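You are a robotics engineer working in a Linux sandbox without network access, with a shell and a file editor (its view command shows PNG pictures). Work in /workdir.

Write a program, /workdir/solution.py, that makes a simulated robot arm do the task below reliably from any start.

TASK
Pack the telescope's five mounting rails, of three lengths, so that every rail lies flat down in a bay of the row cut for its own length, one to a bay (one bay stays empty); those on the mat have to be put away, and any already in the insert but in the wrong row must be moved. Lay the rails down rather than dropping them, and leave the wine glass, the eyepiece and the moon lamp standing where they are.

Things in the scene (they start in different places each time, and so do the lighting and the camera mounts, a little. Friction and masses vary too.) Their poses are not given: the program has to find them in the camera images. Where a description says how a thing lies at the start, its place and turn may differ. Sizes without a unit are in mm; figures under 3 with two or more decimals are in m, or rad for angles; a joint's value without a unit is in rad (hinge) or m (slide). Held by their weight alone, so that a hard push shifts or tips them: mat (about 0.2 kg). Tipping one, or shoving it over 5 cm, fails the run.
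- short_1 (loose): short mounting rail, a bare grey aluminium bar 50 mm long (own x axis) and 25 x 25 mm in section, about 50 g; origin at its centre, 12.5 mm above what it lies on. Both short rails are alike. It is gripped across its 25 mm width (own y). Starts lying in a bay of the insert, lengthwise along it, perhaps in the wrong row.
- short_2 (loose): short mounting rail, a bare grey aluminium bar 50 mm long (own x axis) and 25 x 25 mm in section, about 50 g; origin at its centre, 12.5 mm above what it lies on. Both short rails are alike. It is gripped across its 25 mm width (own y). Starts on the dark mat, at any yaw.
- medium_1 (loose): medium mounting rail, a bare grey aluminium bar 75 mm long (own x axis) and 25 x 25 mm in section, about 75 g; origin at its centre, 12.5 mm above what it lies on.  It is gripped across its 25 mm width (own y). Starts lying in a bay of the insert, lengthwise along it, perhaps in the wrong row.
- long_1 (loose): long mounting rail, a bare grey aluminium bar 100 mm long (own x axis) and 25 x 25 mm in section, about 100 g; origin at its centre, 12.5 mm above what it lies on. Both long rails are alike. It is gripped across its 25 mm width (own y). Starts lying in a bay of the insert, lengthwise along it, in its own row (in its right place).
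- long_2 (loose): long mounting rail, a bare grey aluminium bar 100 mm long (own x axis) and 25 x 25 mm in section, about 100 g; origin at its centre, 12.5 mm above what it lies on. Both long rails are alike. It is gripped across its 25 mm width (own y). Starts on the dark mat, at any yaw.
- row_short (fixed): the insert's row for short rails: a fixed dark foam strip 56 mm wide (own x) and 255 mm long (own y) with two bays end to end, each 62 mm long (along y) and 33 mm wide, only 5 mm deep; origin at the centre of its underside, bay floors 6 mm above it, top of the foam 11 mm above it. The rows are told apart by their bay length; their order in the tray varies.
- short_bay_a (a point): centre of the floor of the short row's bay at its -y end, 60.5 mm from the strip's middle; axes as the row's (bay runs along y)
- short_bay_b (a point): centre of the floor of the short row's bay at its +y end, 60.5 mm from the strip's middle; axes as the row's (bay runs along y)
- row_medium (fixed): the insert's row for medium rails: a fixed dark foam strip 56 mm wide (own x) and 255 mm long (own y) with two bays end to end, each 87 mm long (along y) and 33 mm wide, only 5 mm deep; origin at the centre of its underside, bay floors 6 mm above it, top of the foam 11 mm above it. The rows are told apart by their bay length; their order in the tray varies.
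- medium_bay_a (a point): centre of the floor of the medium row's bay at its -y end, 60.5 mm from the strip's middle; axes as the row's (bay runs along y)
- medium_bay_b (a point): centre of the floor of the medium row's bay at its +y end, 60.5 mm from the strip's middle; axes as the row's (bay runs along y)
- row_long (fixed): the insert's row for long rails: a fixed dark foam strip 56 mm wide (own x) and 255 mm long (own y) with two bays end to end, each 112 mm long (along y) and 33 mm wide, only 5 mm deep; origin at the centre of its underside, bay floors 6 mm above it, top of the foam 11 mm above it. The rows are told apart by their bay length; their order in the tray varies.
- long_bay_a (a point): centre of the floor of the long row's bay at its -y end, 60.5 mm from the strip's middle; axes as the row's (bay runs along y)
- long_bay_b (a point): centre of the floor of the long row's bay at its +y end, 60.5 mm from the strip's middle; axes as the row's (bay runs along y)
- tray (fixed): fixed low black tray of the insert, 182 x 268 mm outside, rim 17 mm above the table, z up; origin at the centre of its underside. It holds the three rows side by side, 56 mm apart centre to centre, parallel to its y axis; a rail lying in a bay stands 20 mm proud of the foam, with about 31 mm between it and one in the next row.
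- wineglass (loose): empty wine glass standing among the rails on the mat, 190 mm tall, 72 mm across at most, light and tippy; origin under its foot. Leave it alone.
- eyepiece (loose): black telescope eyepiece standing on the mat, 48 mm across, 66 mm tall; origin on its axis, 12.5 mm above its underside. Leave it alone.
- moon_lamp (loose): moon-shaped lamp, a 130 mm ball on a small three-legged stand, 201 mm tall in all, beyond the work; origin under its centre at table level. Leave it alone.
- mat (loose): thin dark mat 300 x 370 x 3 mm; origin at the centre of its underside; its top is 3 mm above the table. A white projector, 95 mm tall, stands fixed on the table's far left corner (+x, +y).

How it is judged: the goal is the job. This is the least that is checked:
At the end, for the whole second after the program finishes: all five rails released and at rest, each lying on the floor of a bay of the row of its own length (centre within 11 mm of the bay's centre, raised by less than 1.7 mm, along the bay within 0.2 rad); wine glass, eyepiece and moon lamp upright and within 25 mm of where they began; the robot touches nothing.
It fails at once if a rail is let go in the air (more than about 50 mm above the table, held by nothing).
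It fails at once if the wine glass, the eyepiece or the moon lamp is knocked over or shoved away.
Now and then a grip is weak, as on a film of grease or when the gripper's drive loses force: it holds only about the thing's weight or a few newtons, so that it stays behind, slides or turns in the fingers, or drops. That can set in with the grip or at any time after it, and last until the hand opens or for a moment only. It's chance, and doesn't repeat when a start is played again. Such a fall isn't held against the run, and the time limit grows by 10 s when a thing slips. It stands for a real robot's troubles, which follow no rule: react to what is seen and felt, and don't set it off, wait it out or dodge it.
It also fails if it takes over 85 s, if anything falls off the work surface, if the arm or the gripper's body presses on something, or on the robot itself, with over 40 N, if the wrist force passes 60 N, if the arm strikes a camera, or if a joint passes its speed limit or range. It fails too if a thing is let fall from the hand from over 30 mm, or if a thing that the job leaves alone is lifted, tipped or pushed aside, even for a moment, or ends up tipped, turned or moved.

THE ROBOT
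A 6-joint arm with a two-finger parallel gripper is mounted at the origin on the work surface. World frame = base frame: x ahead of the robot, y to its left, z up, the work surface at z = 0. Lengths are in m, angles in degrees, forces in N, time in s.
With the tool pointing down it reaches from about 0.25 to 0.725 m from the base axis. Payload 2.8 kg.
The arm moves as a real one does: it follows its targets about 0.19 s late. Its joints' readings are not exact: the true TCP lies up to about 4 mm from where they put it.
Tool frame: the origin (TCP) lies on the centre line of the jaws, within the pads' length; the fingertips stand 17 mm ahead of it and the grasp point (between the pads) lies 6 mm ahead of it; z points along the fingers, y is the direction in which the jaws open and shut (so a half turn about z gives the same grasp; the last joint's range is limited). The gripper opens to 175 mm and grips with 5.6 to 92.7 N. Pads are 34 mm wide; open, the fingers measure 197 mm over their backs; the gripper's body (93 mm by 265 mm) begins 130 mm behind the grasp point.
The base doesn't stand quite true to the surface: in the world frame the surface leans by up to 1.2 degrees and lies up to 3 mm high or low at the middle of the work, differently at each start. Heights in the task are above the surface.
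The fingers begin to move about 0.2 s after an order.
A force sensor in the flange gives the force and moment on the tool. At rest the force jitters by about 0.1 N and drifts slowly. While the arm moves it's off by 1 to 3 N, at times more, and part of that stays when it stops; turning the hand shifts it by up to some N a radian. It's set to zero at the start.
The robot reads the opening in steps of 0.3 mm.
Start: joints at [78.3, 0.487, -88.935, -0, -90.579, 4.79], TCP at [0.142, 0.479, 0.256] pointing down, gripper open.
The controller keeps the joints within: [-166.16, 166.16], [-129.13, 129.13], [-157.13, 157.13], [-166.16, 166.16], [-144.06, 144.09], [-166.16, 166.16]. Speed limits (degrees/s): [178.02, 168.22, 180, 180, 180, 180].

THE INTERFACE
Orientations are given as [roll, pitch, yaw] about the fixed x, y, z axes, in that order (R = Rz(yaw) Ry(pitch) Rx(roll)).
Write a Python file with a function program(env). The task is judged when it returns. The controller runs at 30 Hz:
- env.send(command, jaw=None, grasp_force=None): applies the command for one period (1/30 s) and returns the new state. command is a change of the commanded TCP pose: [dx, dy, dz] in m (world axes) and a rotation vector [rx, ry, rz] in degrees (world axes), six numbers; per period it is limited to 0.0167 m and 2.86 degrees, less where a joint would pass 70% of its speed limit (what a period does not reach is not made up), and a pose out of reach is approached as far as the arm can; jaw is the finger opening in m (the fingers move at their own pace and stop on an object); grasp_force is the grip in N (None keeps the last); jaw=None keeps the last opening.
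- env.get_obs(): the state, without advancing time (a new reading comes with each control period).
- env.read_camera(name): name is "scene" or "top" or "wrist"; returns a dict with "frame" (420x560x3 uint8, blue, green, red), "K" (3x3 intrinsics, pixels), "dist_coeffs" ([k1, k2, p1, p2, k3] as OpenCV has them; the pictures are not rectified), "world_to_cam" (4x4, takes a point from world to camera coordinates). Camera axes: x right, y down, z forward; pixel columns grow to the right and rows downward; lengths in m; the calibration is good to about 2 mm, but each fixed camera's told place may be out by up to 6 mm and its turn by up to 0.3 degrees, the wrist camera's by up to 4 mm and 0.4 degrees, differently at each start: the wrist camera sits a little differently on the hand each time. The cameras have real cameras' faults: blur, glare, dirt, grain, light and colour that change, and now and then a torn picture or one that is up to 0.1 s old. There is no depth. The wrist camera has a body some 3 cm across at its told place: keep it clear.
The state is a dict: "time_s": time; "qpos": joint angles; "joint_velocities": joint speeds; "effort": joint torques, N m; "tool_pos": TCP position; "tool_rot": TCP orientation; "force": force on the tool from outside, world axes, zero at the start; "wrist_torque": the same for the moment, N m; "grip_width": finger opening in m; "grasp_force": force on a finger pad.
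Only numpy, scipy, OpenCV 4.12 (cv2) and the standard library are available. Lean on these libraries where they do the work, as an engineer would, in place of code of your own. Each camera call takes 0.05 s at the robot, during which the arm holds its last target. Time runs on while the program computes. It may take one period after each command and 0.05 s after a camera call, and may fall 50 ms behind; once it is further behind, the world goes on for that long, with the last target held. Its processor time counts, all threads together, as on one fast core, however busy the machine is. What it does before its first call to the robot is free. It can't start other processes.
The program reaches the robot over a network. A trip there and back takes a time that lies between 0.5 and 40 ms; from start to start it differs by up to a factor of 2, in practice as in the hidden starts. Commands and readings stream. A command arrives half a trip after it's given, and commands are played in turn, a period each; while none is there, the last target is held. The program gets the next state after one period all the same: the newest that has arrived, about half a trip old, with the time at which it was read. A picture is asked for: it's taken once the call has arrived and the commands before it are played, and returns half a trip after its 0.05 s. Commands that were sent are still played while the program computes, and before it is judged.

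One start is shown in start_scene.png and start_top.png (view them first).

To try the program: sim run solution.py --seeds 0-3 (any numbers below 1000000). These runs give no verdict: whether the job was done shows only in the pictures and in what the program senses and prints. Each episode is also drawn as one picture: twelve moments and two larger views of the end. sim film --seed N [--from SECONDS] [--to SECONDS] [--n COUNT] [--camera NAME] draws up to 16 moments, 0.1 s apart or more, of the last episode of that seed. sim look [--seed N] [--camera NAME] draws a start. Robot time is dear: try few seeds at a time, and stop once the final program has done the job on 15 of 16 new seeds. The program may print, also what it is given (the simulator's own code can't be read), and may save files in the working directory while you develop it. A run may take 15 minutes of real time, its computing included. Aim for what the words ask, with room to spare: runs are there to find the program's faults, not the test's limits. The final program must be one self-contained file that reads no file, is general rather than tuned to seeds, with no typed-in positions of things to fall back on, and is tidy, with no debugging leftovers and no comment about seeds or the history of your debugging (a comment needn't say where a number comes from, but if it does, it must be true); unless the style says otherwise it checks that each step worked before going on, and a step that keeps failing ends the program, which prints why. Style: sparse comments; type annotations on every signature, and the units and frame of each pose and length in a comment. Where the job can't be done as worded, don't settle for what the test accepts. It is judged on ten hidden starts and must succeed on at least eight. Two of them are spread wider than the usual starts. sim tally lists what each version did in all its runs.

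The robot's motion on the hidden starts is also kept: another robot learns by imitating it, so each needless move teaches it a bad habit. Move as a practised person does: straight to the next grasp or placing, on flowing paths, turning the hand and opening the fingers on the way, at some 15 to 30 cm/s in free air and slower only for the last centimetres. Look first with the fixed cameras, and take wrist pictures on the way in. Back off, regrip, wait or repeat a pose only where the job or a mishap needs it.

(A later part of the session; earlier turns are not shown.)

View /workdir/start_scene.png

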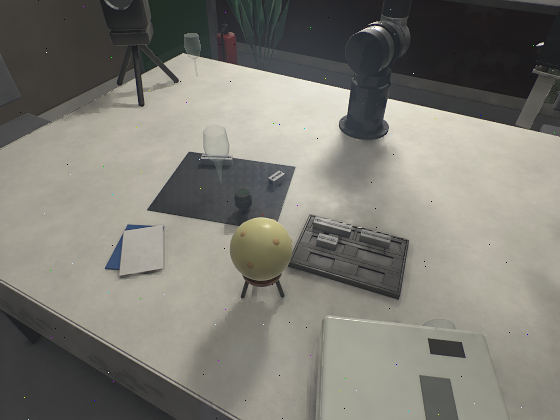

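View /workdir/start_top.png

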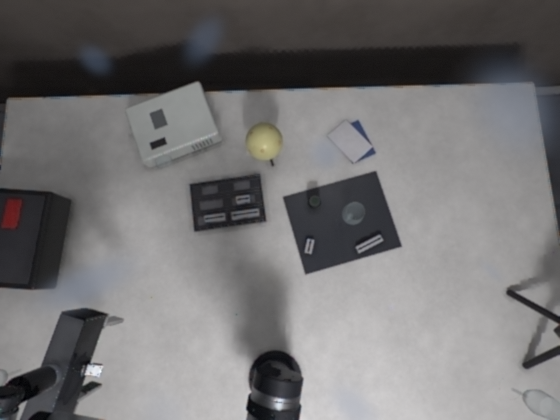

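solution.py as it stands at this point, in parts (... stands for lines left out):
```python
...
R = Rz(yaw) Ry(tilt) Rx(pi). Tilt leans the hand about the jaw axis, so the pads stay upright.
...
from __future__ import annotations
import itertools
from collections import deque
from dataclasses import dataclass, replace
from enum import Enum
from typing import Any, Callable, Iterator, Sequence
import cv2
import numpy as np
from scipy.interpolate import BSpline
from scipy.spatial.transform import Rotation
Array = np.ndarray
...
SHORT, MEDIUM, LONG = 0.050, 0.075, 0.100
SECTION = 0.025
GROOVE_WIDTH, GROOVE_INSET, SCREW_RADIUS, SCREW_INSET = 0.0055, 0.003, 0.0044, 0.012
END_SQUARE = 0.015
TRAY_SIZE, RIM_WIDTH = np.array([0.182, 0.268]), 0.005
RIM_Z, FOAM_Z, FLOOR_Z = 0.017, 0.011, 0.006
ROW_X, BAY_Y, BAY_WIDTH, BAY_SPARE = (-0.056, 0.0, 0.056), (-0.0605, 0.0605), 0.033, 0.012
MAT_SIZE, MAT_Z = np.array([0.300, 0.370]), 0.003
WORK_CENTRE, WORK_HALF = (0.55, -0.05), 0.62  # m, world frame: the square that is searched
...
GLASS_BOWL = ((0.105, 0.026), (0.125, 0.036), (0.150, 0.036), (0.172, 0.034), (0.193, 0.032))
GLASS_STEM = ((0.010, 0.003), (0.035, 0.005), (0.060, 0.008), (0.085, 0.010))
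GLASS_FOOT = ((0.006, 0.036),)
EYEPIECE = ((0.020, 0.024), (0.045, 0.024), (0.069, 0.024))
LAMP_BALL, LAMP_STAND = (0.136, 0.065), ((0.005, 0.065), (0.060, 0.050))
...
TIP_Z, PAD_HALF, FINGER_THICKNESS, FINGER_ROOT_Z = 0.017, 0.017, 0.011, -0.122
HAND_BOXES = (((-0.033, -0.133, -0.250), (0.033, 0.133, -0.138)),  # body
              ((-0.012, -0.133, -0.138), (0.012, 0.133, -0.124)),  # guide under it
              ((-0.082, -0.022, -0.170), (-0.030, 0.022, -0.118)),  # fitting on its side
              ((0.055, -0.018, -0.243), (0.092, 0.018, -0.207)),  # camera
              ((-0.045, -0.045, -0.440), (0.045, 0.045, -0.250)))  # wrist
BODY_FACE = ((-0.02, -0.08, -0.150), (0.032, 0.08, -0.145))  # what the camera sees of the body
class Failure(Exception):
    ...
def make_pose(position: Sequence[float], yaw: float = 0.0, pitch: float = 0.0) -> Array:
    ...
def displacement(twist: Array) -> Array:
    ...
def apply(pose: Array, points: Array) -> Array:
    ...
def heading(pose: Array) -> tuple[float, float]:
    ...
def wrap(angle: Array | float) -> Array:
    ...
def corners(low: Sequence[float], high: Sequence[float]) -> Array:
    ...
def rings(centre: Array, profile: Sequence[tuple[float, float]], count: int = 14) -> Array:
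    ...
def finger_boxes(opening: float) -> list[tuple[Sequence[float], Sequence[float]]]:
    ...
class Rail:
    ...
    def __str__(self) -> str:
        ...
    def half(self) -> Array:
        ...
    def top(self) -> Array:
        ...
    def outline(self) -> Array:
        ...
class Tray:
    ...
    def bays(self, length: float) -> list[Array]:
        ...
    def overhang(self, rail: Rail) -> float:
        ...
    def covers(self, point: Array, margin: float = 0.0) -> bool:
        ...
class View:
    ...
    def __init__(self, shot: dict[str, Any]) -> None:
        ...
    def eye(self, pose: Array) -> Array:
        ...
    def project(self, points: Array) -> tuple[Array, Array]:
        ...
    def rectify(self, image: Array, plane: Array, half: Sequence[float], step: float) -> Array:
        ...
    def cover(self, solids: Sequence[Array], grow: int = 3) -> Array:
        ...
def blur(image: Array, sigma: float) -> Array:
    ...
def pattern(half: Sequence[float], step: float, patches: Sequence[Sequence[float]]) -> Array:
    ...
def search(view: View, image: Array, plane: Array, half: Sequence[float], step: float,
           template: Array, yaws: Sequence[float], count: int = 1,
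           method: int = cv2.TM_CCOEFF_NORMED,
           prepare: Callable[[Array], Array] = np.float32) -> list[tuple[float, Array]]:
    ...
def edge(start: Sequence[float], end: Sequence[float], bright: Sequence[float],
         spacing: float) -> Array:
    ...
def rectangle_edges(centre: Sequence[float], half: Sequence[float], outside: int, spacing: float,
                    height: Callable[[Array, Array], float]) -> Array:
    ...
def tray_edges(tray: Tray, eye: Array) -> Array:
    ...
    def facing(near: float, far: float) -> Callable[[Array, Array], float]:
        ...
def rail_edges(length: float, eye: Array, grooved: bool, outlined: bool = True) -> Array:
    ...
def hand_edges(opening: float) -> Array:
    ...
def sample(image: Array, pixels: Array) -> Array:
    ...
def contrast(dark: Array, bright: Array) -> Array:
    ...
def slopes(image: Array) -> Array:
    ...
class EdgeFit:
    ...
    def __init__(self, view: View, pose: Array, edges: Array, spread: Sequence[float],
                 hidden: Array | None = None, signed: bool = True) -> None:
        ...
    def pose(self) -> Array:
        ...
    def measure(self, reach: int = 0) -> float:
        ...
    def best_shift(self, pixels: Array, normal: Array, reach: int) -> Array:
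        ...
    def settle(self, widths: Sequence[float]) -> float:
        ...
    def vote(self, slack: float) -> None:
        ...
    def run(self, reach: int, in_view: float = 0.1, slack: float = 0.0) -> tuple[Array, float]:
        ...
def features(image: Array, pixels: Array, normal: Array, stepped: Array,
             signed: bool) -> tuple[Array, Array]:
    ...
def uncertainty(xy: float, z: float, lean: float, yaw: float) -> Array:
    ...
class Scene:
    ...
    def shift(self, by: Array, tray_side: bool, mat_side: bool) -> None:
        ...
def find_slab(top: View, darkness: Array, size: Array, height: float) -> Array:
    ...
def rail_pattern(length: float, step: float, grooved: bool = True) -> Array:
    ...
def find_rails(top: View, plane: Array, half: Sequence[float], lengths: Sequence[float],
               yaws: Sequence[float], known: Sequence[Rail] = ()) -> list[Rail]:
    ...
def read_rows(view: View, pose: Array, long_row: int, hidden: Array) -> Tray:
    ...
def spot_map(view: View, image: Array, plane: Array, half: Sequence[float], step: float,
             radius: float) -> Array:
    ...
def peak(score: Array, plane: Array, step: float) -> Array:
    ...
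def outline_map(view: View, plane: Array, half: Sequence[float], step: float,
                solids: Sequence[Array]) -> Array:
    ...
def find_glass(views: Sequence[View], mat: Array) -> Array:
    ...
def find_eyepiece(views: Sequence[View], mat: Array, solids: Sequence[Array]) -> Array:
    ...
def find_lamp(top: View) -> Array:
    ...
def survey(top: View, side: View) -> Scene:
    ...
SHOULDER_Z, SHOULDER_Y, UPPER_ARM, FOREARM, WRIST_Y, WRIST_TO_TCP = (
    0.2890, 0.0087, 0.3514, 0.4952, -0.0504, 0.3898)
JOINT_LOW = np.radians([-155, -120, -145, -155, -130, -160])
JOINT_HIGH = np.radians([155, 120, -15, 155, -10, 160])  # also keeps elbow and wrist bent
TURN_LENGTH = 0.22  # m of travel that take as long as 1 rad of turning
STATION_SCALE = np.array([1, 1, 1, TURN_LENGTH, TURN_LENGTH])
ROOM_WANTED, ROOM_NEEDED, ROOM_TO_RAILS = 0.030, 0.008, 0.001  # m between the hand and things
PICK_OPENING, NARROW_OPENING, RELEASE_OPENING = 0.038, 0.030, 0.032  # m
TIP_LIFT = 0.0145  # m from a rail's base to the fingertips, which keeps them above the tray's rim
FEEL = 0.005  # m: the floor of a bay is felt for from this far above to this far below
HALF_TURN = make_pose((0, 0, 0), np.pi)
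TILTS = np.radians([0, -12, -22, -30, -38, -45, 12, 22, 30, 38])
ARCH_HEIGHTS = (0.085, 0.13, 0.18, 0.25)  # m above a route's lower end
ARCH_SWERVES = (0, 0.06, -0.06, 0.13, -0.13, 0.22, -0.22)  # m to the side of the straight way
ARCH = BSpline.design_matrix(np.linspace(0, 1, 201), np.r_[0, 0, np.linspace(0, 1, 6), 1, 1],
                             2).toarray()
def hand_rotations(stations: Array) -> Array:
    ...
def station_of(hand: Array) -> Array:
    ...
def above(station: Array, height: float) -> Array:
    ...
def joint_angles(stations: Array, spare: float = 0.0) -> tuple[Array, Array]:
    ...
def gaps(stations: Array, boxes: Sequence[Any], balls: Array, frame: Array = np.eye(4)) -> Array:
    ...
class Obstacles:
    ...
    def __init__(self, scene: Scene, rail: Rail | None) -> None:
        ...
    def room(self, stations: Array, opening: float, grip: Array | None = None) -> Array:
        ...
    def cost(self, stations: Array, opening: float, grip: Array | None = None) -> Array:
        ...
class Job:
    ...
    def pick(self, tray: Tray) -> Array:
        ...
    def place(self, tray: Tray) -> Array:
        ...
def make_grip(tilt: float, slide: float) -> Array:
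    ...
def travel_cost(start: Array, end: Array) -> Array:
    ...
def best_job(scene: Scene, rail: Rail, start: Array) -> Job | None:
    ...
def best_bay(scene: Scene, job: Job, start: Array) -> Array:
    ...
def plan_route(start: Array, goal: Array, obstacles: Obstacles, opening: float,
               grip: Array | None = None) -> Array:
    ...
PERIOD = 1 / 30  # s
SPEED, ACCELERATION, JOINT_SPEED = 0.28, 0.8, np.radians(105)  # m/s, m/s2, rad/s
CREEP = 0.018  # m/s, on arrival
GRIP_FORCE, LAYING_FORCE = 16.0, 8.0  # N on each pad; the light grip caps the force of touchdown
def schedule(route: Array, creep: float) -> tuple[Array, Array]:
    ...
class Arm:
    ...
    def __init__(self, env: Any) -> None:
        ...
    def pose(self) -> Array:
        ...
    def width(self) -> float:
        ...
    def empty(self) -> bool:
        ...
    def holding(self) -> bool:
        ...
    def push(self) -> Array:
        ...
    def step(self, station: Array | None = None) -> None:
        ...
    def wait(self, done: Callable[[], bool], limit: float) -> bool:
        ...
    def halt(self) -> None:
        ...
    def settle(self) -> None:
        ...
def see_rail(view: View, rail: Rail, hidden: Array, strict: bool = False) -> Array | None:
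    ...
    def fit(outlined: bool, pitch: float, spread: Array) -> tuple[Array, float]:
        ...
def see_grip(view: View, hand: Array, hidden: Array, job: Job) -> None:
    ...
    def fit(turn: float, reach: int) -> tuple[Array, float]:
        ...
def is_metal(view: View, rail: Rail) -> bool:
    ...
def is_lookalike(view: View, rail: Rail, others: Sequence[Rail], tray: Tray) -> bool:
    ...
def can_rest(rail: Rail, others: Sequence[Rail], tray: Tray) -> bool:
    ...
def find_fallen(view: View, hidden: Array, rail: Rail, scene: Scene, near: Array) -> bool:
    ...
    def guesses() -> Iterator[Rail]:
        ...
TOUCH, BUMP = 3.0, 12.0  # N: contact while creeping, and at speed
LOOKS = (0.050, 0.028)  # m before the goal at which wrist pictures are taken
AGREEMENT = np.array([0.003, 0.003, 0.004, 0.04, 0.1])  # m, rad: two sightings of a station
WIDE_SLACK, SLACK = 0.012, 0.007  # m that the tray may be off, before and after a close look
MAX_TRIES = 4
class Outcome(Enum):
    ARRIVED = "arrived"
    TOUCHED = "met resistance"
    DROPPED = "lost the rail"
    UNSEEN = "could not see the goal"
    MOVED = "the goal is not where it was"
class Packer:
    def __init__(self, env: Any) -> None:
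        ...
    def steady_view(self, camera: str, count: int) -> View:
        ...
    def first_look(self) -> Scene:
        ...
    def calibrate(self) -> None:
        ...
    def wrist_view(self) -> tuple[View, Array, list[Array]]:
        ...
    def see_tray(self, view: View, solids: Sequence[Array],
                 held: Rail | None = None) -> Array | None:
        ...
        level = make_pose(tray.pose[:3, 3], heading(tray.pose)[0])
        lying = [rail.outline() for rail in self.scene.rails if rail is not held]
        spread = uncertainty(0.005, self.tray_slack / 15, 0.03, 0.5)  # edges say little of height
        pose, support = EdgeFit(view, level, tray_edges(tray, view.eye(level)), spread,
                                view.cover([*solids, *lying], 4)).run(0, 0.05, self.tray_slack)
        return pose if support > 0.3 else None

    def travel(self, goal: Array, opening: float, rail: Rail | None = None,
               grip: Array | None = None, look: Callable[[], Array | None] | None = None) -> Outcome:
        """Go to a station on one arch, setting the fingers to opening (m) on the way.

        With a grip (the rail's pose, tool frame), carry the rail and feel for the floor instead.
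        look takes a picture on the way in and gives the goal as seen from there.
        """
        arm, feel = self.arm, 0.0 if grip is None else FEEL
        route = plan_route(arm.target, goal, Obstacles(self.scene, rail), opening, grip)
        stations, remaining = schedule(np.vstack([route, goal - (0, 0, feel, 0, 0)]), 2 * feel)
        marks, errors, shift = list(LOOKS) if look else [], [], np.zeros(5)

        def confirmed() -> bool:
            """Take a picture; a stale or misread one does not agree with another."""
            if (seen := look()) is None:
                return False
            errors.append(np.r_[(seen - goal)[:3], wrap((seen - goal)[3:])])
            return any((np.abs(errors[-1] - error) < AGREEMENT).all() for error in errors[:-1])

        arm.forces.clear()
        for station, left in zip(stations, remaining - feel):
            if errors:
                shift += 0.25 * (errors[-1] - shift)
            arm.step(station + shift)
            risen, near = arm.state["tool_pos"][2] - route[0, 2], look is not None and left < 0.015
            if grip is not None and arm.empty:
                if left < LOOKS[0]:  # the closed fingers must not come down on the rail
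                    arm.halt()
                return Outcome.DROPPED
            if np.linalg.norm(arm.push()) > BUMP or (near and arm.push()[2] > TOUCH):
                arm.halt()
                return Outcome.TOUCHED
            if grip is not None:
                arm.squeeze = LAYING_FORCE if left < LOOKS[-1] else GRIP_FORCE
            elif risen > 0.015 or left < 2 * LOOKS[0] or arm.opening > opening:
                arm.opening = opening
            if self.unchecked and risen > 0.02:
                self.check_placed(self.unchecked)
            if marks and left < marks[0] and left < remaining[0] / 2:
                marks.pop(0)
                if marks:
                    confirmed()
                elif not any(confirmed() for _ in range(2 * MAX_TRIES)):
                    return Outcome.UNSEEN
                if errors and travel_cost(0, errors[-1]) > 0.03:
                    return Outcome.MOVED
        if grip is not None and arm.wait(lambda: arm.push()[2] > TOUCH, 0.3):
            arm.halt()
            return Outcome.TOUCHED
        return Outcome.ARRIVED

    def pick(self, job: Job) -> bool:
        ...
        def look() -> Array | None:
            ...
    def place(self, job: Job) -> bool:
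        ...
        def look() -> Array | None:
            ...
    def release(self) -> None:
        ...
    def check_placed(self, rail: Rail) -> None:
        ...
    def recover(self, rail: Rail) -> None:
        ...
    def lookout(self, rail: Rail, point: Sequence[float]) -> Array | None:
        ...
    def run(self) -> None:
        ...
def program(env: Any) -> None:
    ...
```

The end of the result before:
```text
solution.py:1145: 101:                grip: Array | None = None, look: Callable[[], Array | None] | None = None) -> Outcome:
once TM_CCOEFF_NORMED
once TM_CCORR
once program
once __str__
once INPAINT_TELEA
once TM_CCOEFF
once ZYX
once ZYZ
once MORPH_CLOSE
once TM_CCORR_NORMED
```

```bash
cd /workdir && python3 - <<'E'
s=open('solution.py').read()
a='''rail: Rail | None = None,
               grip: Array | None = None, look: Callable[[], Array | None] | None = None) -> Outcome:'''
assert a in s
s=s.replace(a,'''rail: Rail | None = None,
               grip: Array | None = None,
               look: Callable[[], Array | None] | None = None) -> Outcome:''')
open('solution.py','w').write(s)
E
export OMP_NUM_THREADS=1 OPENBLAS_NUM_THREADS=1; cp scenes.pkl scenes_old.pkl; python3 t1.py solution | tail -5; python3 - <<'E'
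import pickle,numpy as np,solution as S
a,b=(pickle.load(open(f'/workdir/{n}.pkl','rb')) for n in('scenes_old','scenes'))
print(len(a),len(b),max(max(abs(a[k].glass-b[k].glass).max(),abs(a[k].tray.pose-b[k].tray.pose).max(),*(abs(r.pose-q.pose).max() for r,q in zip(a[k].rails,b[k].rails))) for k in a))
E
python3 t4.py | cut -c1-200; sed -n '/^# -* close looks/,/^class Packer/p' solution.py
```

```text
80 80 0.0
ik err 0.39795272574772866
s3 20s cpu0.23 50:t-0 s0 a0 b66 y2,0 r69 z12 | 100:t-0 s0 a0 b66 y-8,8 r29 z12 | 50:t-38 s12 a0 b18 y-105,-75 r18 z13
s4 23s cpu0.27 50:t22 s0 a0 b88 y1,1 r42 z13 | 50:t0 s0 a0 b64 y-0,0 r36 z12 | 100:t30 s-19 a0 b67 y-142,142 r15 z22
s7 20s cpu0.28 50:t-0 s0 a0 b65 y26,-0 r99 z12 | 50:t12 s0 a0 b67 y-64,64 r33 z12 | 100:t22 s-0 a30 b42 y61,-61 r21 z12
106 21s cpu0.16 50:t-0 s0 a0 b68 y17,-0 r99 z12 | 100:t-12 s-0 a30 b57 y-100,-80 r28 z12 | 50:t-30 s0 a0 b57 y2,-2 r31 z13
136 31s cpu0.22 50:t-0 s0 a0 b67 y13,0 r83 z12 | 75:t-0 s0 a0 b70 y-0,0 r83 z12 | 100:t-45 s-0 a0 b69 y-9,9 r26 z17 | 50:t-0 s-12 a0 b55 y-144,-36 r17 z12
146 23s cpu0.18 50:t-0 s0 a0 b70 y11,0 r99 z12 | 100:t12 s0 a0 b73 y-52,52 r33 z12 | 50:t12 s-0 a-30 b62 y-126,-54 r28 z12
# ---------------------------------------------------------------- close looks

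def see_rail(view: View, rail: Rail, hidden: Array, strict: bool = False) -> Array | None:
    """A lying rail's world pose, if it is near where it is expected; strict if that is a guess."""
    def fit(outlined: bool, pitch: float, spread: Array) -> tuple[Array, float]:
        pose = make_pose(rail.pose[:3, 3], heading(rail.pose)[0], pitch)
        edges = rail_edges(rail.length, view.eye(pose), rail.grooved, outlined)
        in_view = 0.85 if strict else 0.55
        return EdgeFit(view, pose, edges, spread, hidden, rail.grooved).run(14, in_view)

    flat, aslant = uncertainty(0.01, 0.006, 0.3, 4), uncertainty(0.01, 0.008, 0.3, 4)
    aslant[4] = 0.1  # rad of pitch
    for outlined, enough in ((True, 0.75), (False, 0.85)) if rail.grooved else ((True, 0.7),):
        pose, support = fit(outlined, 0, flat)
        if rail.propped and support > 0.4:
            fits = [fit(outlined, pitch, aslant) for pitch in np.radians([0, 12, -12, 24, -24])]
            best = max(fits, key=lambda found: found[1])
            if best[1] > support and abs(heading(best[0])[1]) > 0.08:
                pose, support = best
        if support > enough + 0.1 * strict:
            return pose
    return None


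def see_grip(view: View, hand: Array, hidden: Array, job: Job) -> None:
    """Update job.grip if the rail has slid or turned in the hand (world pose)."""
    rail, expected = job.rail, hand @ job.grip
    pivot = make_pose((np.linalg.inv(job.grip)[0, 3], 0, TIP_LIFT / 2))

    def fit(turn: float, reach: int) -> tuple[Array, float]:
        pose = expected @ pivot @ make_pose((0, 0, 0), 0, turn) @ np.linalg.inv(pivot)
        edges = rail_edges(rail.length, view.eye(pose), rail.grooved, outlined=False)
        spread = [0.008, 0.002, 0.004, *np.radians([0.2, 5, 0.5])]
        return EdgeFit(view, pose, edges, spread, hidden, rail.grooved).run(reach, 0.5)

    pose, support = fit(0, 0)
    if support < 0.88:
        fits = [fit(turn, 14) for turn in np.radians([0, 10, -10, 20, -20, 32, -32, 45, -45])]
        pose, support = max(fits, key=lambda found: found[1])
    change = np.linalg.inv(expected) @ pose
    (x, _, z), pitch = change[:3, 3], heading(change)[1]
    if support > 0.92 and (abs(x) > 0.0025 or abs(z) > 0.005 or abs(pitch) > 0.09):
        print(f"the {rail} has moved in the fingers")
        job.grip = job.grip @ make_pose((x, 0, z), 0, pitch)


def is_metal(view: View, rail: Rail) -> bool:
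    """Whether the picture is pale and even across a rail's top face, but for its groove."""
    face = view.rectify(view.smooth, rail.top, rail.half[:2] - 0.003, 0.001)
    if rail.grooved:
        face = np.vstack([face[:4], face[-4:]])
    uneven = np.median(np.ptp(face, axis=0) / (face.mean(0) + 10))
    return uneven < 0.2 and np.median(face) > (0.25 if rail.grooved else 0.45) * view.white


def is_lookalike(view: View, rail: Rail, others: Sequence[Rail], tray: Tray) -> bool:
    """Whether a rail is seen against, and in line with, another one or (if plain) a bay's floor."""
    things = [(other.top, other.half[:2]) for other in others]
    if not rail.grooved:
        things += [(tray.pose @ bay @ make_pose((0, 0, -SECTION / 2)), (length / 2, SECTION / 2))
                   for length in tray.rows for bay in tray.bays(length)[::2]]
    for plane, half in things:
        eye, top = view.eye(plane), np.linalg.inv(plane) @ rail.top
        spot = eye + (top[:3, 3] - eye) * eye[2] / (eye[2] - top[2, 3])
        if (np.abs(spot[:2]) < half).all() and abs(top[1, 0]) < 0.17:
            return True
    return False


def can_rest(rail: Rail, others: Sequence[Rail], tray: Tray) -> bool:
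    """Whether a rail is outside the others, and no higher than they or the tray can hold it."""
    axis = apply(rail.pose, np.outer(np.linspace(-1, 1, 9), (rail.length / 2, 0, 0)))
    highest = RIM_Z + 0.002
    for other in others:
        outside = np.abs(apply(np.linalg.inv(other.pose), axis)) - other.half
        if outside.max(1).min() < 0:
            return False
        if outside[:, :2].max(1).min() < SECTION / 2:
            highest = FLOOR_Z + SECTION + 0.005
    return -0.012 < rail.pose[2, 3] - SECTION / 2 - tray.pose[2, 3] < highest


def find_fallen(view: View, hidden: Array, rail: Rail, scene: Scene, near: Array) -> bool:
    """Look for a rail where it lay, then around near (m, world frame), with any side up."""
    tray, others, step = scene.tray, [other for other in scene.rails if other is not rail], 0.002
    plane = make_pose((*near[:2], tray.pose[2, 3] + FOAM_Z + SECTION))

    def guesses() -> Iterator[Rail]:
        yield replace(rail)
        pale = np.maximum(view.grey, 0.35 * view.white)
        for grooved in (True, False):
            template = (slopes(100 + 20 * rail_pattern(rail.length, step, grooved))
                        + 0.7 * slopes(100 - 20 * rail_pattern(rail.length, step, False)))
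            tried = []
            for score, top in search(view, pale, plane, (0.2, 0.2), step, template / template.sum(),
                                     np.radians(np.arange(0, 180, 5)), 6, cv2.TM_CCORR, slopes):
                match = Rail(rail.length, top @ make_pose((0, 0, -SECTION / 2)), grooved=grooved)
                if score < 0.2 or len(tried) == 8:
                    break
                if (any(np.linalg.norm(top[:2, 3] - xy) < 0.008 for xy in tried)
                        or is_lookalike(view, match, others, tray)):
                    continue
                tried.append(top[:2, 3])
                ray = view.eye(np.eye(4)) - top[:3, 3]
                for rise in (-0.006, 0.020):  # on the ground, or on another rail
                    yield replace(match, pose=make_pose(ray * rise / ray[2]) @ match.pose)

    for guess in guesses():
        guess.propped = tray.covers(guess.pose[:3, 3], rail.length / 2)
        guess.pose = see_rail(view, guess, hidden, strict=True)
        if (guess.pose is not None and is_metal(view, guess) and can_rest(guess, others, tray)
                and not is_lookalike(view, guess, others, tray)):
            rail.pose, rail.propped, rail.grooved = guess.pose, guess.propped, guess.grooved
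            return True
    return False


# ---------------------------------------------------------------- the job

TOUCH, BUMP = 3.0, 12.0  # N: contact while creeping, and at speed
LOOKS = (0.050, 0.028)  # m before the goal at which wrist pictures are taken
AGREEMENT = np.array([0.003, 0.003, 0.004, 0.04, 0.1])  # m, rad: two sightings of a station
WIDE_SLACK, SLACK = 0.012, 0.007  # m that the tray may be off, before and after a close look
MAX_TRIES = 4


class Outcome(Enum):
    ARRIVED = "arrived"
    TOUCHED = "met resistance"
    DROPPED = "lost the rail"
    UNSEEN = "could not see the goal"
    MOVED = "the goal is not where it was"


class Packer:
```

```bash
cd /workdir && python3 - <<'E'
s=open('solution.py').read()
def rep(a,b):
    global s
    assert s.count(a)==1,a
    s=s.replace(a,b)
rep('    for guess in guesses():','    for number, guess in enumerate(guesses()):')
rep('see_rail(view, guess, hidden, strict=True)','see_rail(view, guess, hidden, strict=number > 0)')
rep('return -0.012 < rail','return -0.016 < rail')
open('solution.py','w').write(s)
E
sim run solution.py --seeds 300-303
```

```text
seed 300: ran (31.06 s, 0.29 s of it while the program computed)
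  peaks (forces smoothed over 0.04 s; joint_speed as a share of its limit): {'wrist_N': 15.13, 'joint_speed': 0.21}
  printed:
    the 50 mm rail lies in its bay, 3.9 mm clear of the walls
    the 100 mm rail lies in its bay, 3.3 mm clear of the walls
    the 50 mm rail slipped out of the fingers
    the 50 mm rail lies in its bay, 3.5 mm clear of the walls
    all five rails lie in bays of their own rows
seed 301: ran (33.43 s, 0.25 s of it while the program computed)
  peaks (forces smoothed over 0.04 s; joint_speed as a share of its limit): {'wrist_N': 17.17, 'joint_speed': 0.54}
  printed:
    the 50 mm rail lies in its bay, 3.5 mm clear of the walls
    the 50 mm rail has moved in the fingers
    the 50 mm rail is not lying in its bay
    the 100 mm rail lies in its bay, 2.6 mm clear of the walls
    the 50 mm rail lies in its bay, 3.5 mm clear of the walls
    all five rails lie in bays of their own rows
seed 302: ran (38.93 s, 0.69 s of it while the program computed)
  peaks (forces smoothed over 0.04 s; joint_speed as a share of its limit): {'wrist_N': 16.64, 'joint_speed': 0.3}
  printed:
    the 75 mm rail lies in its bay, 3.9 mm clear of the walls
    the 50 mm rail lies in its bay, 3.4 mm clear of the walls
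    the 50 mm rail slipped out of the fingers
    the 50 mm rail lies in its bay, 3.9 mm clear of the walls
    the 100 mm rail lies in its bay, 3.3 mm clear of the walls
    all five rails lie in bays of their own rows
seed 303: ran (27.62 s, 0.31 s of it while the program computed)
  peaks (forces smoothed over 0.04 s; joint_speed as a share of its limit): {'wrist_N': 14.95, 'joint_speed': 0.29}
  printed:
    the 50 mm rail lies in its bay, 2.0 mm clear of the walls
    the 100 mm rail lies in its bay, 3.9 mm clear of the walls
    the 50 mm rail lies in its bay, 3.8 mm clear of the walls
    all five rails lie in bays of their own rows
seed 300 drawn, picture: /workdir/pics/film_39_300.png
seed 301 drawn, picture: /workdir/pics/film_39_301.png
seed 302 drawn, picture: /workdir/pics/film_39_302.png
seed 303 drawn, picture: /workdir/pics/film_39_303.png
4 run
```

View /workdir/pics/film_39_301.png

```bash
cd /workdir && sim film --seed 301 --from 9.5 --to 17 --n 16 --camera wrist
```

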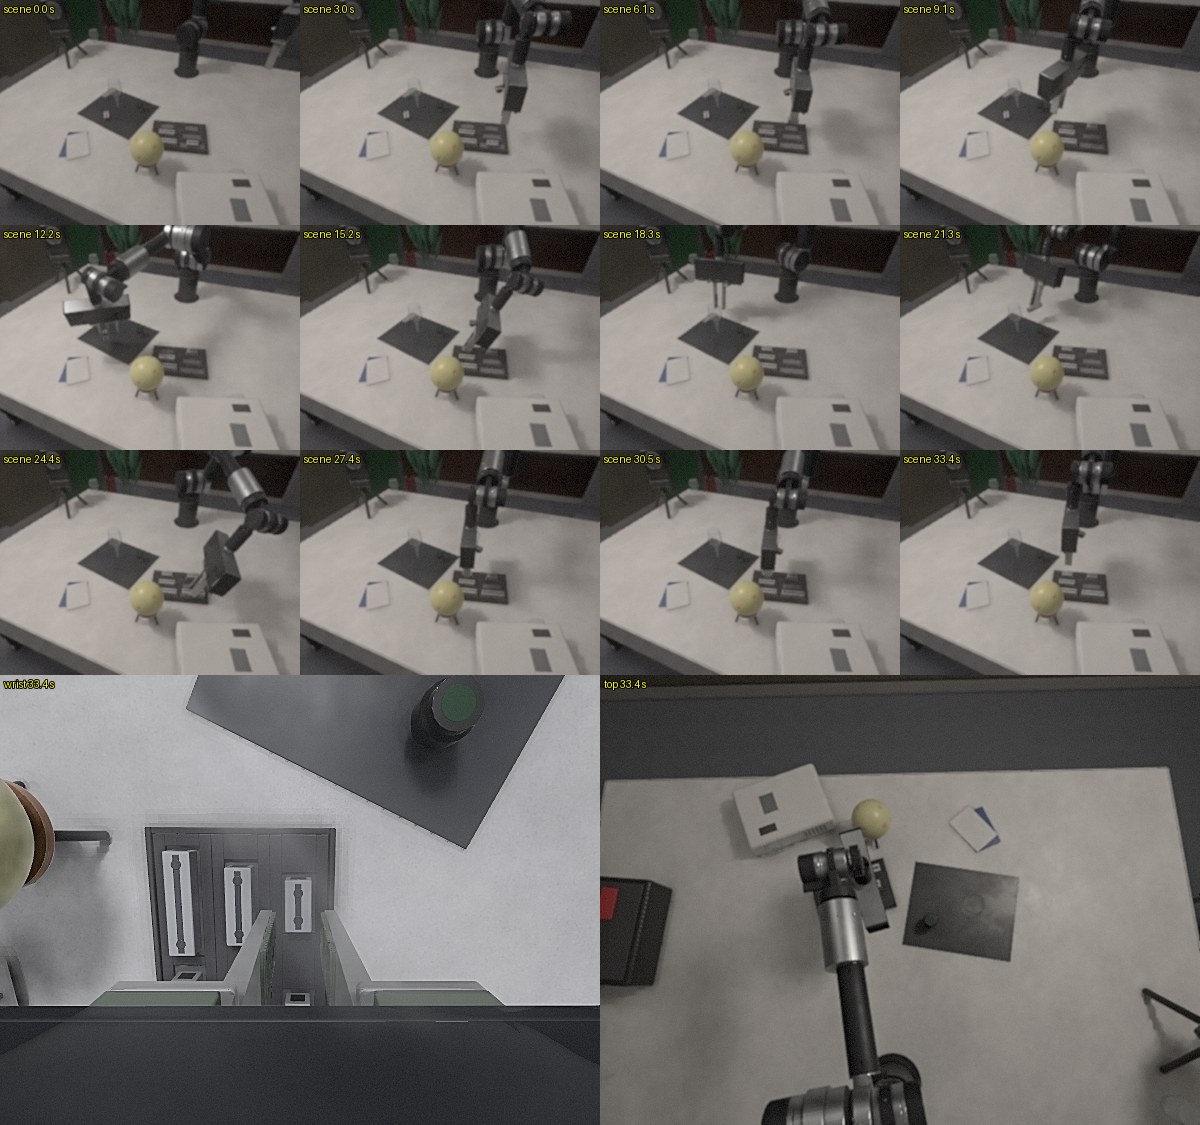

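```text
picture: /workdir/pics/part_0_301.png
```

View /workdir/pics/part_0_301.png

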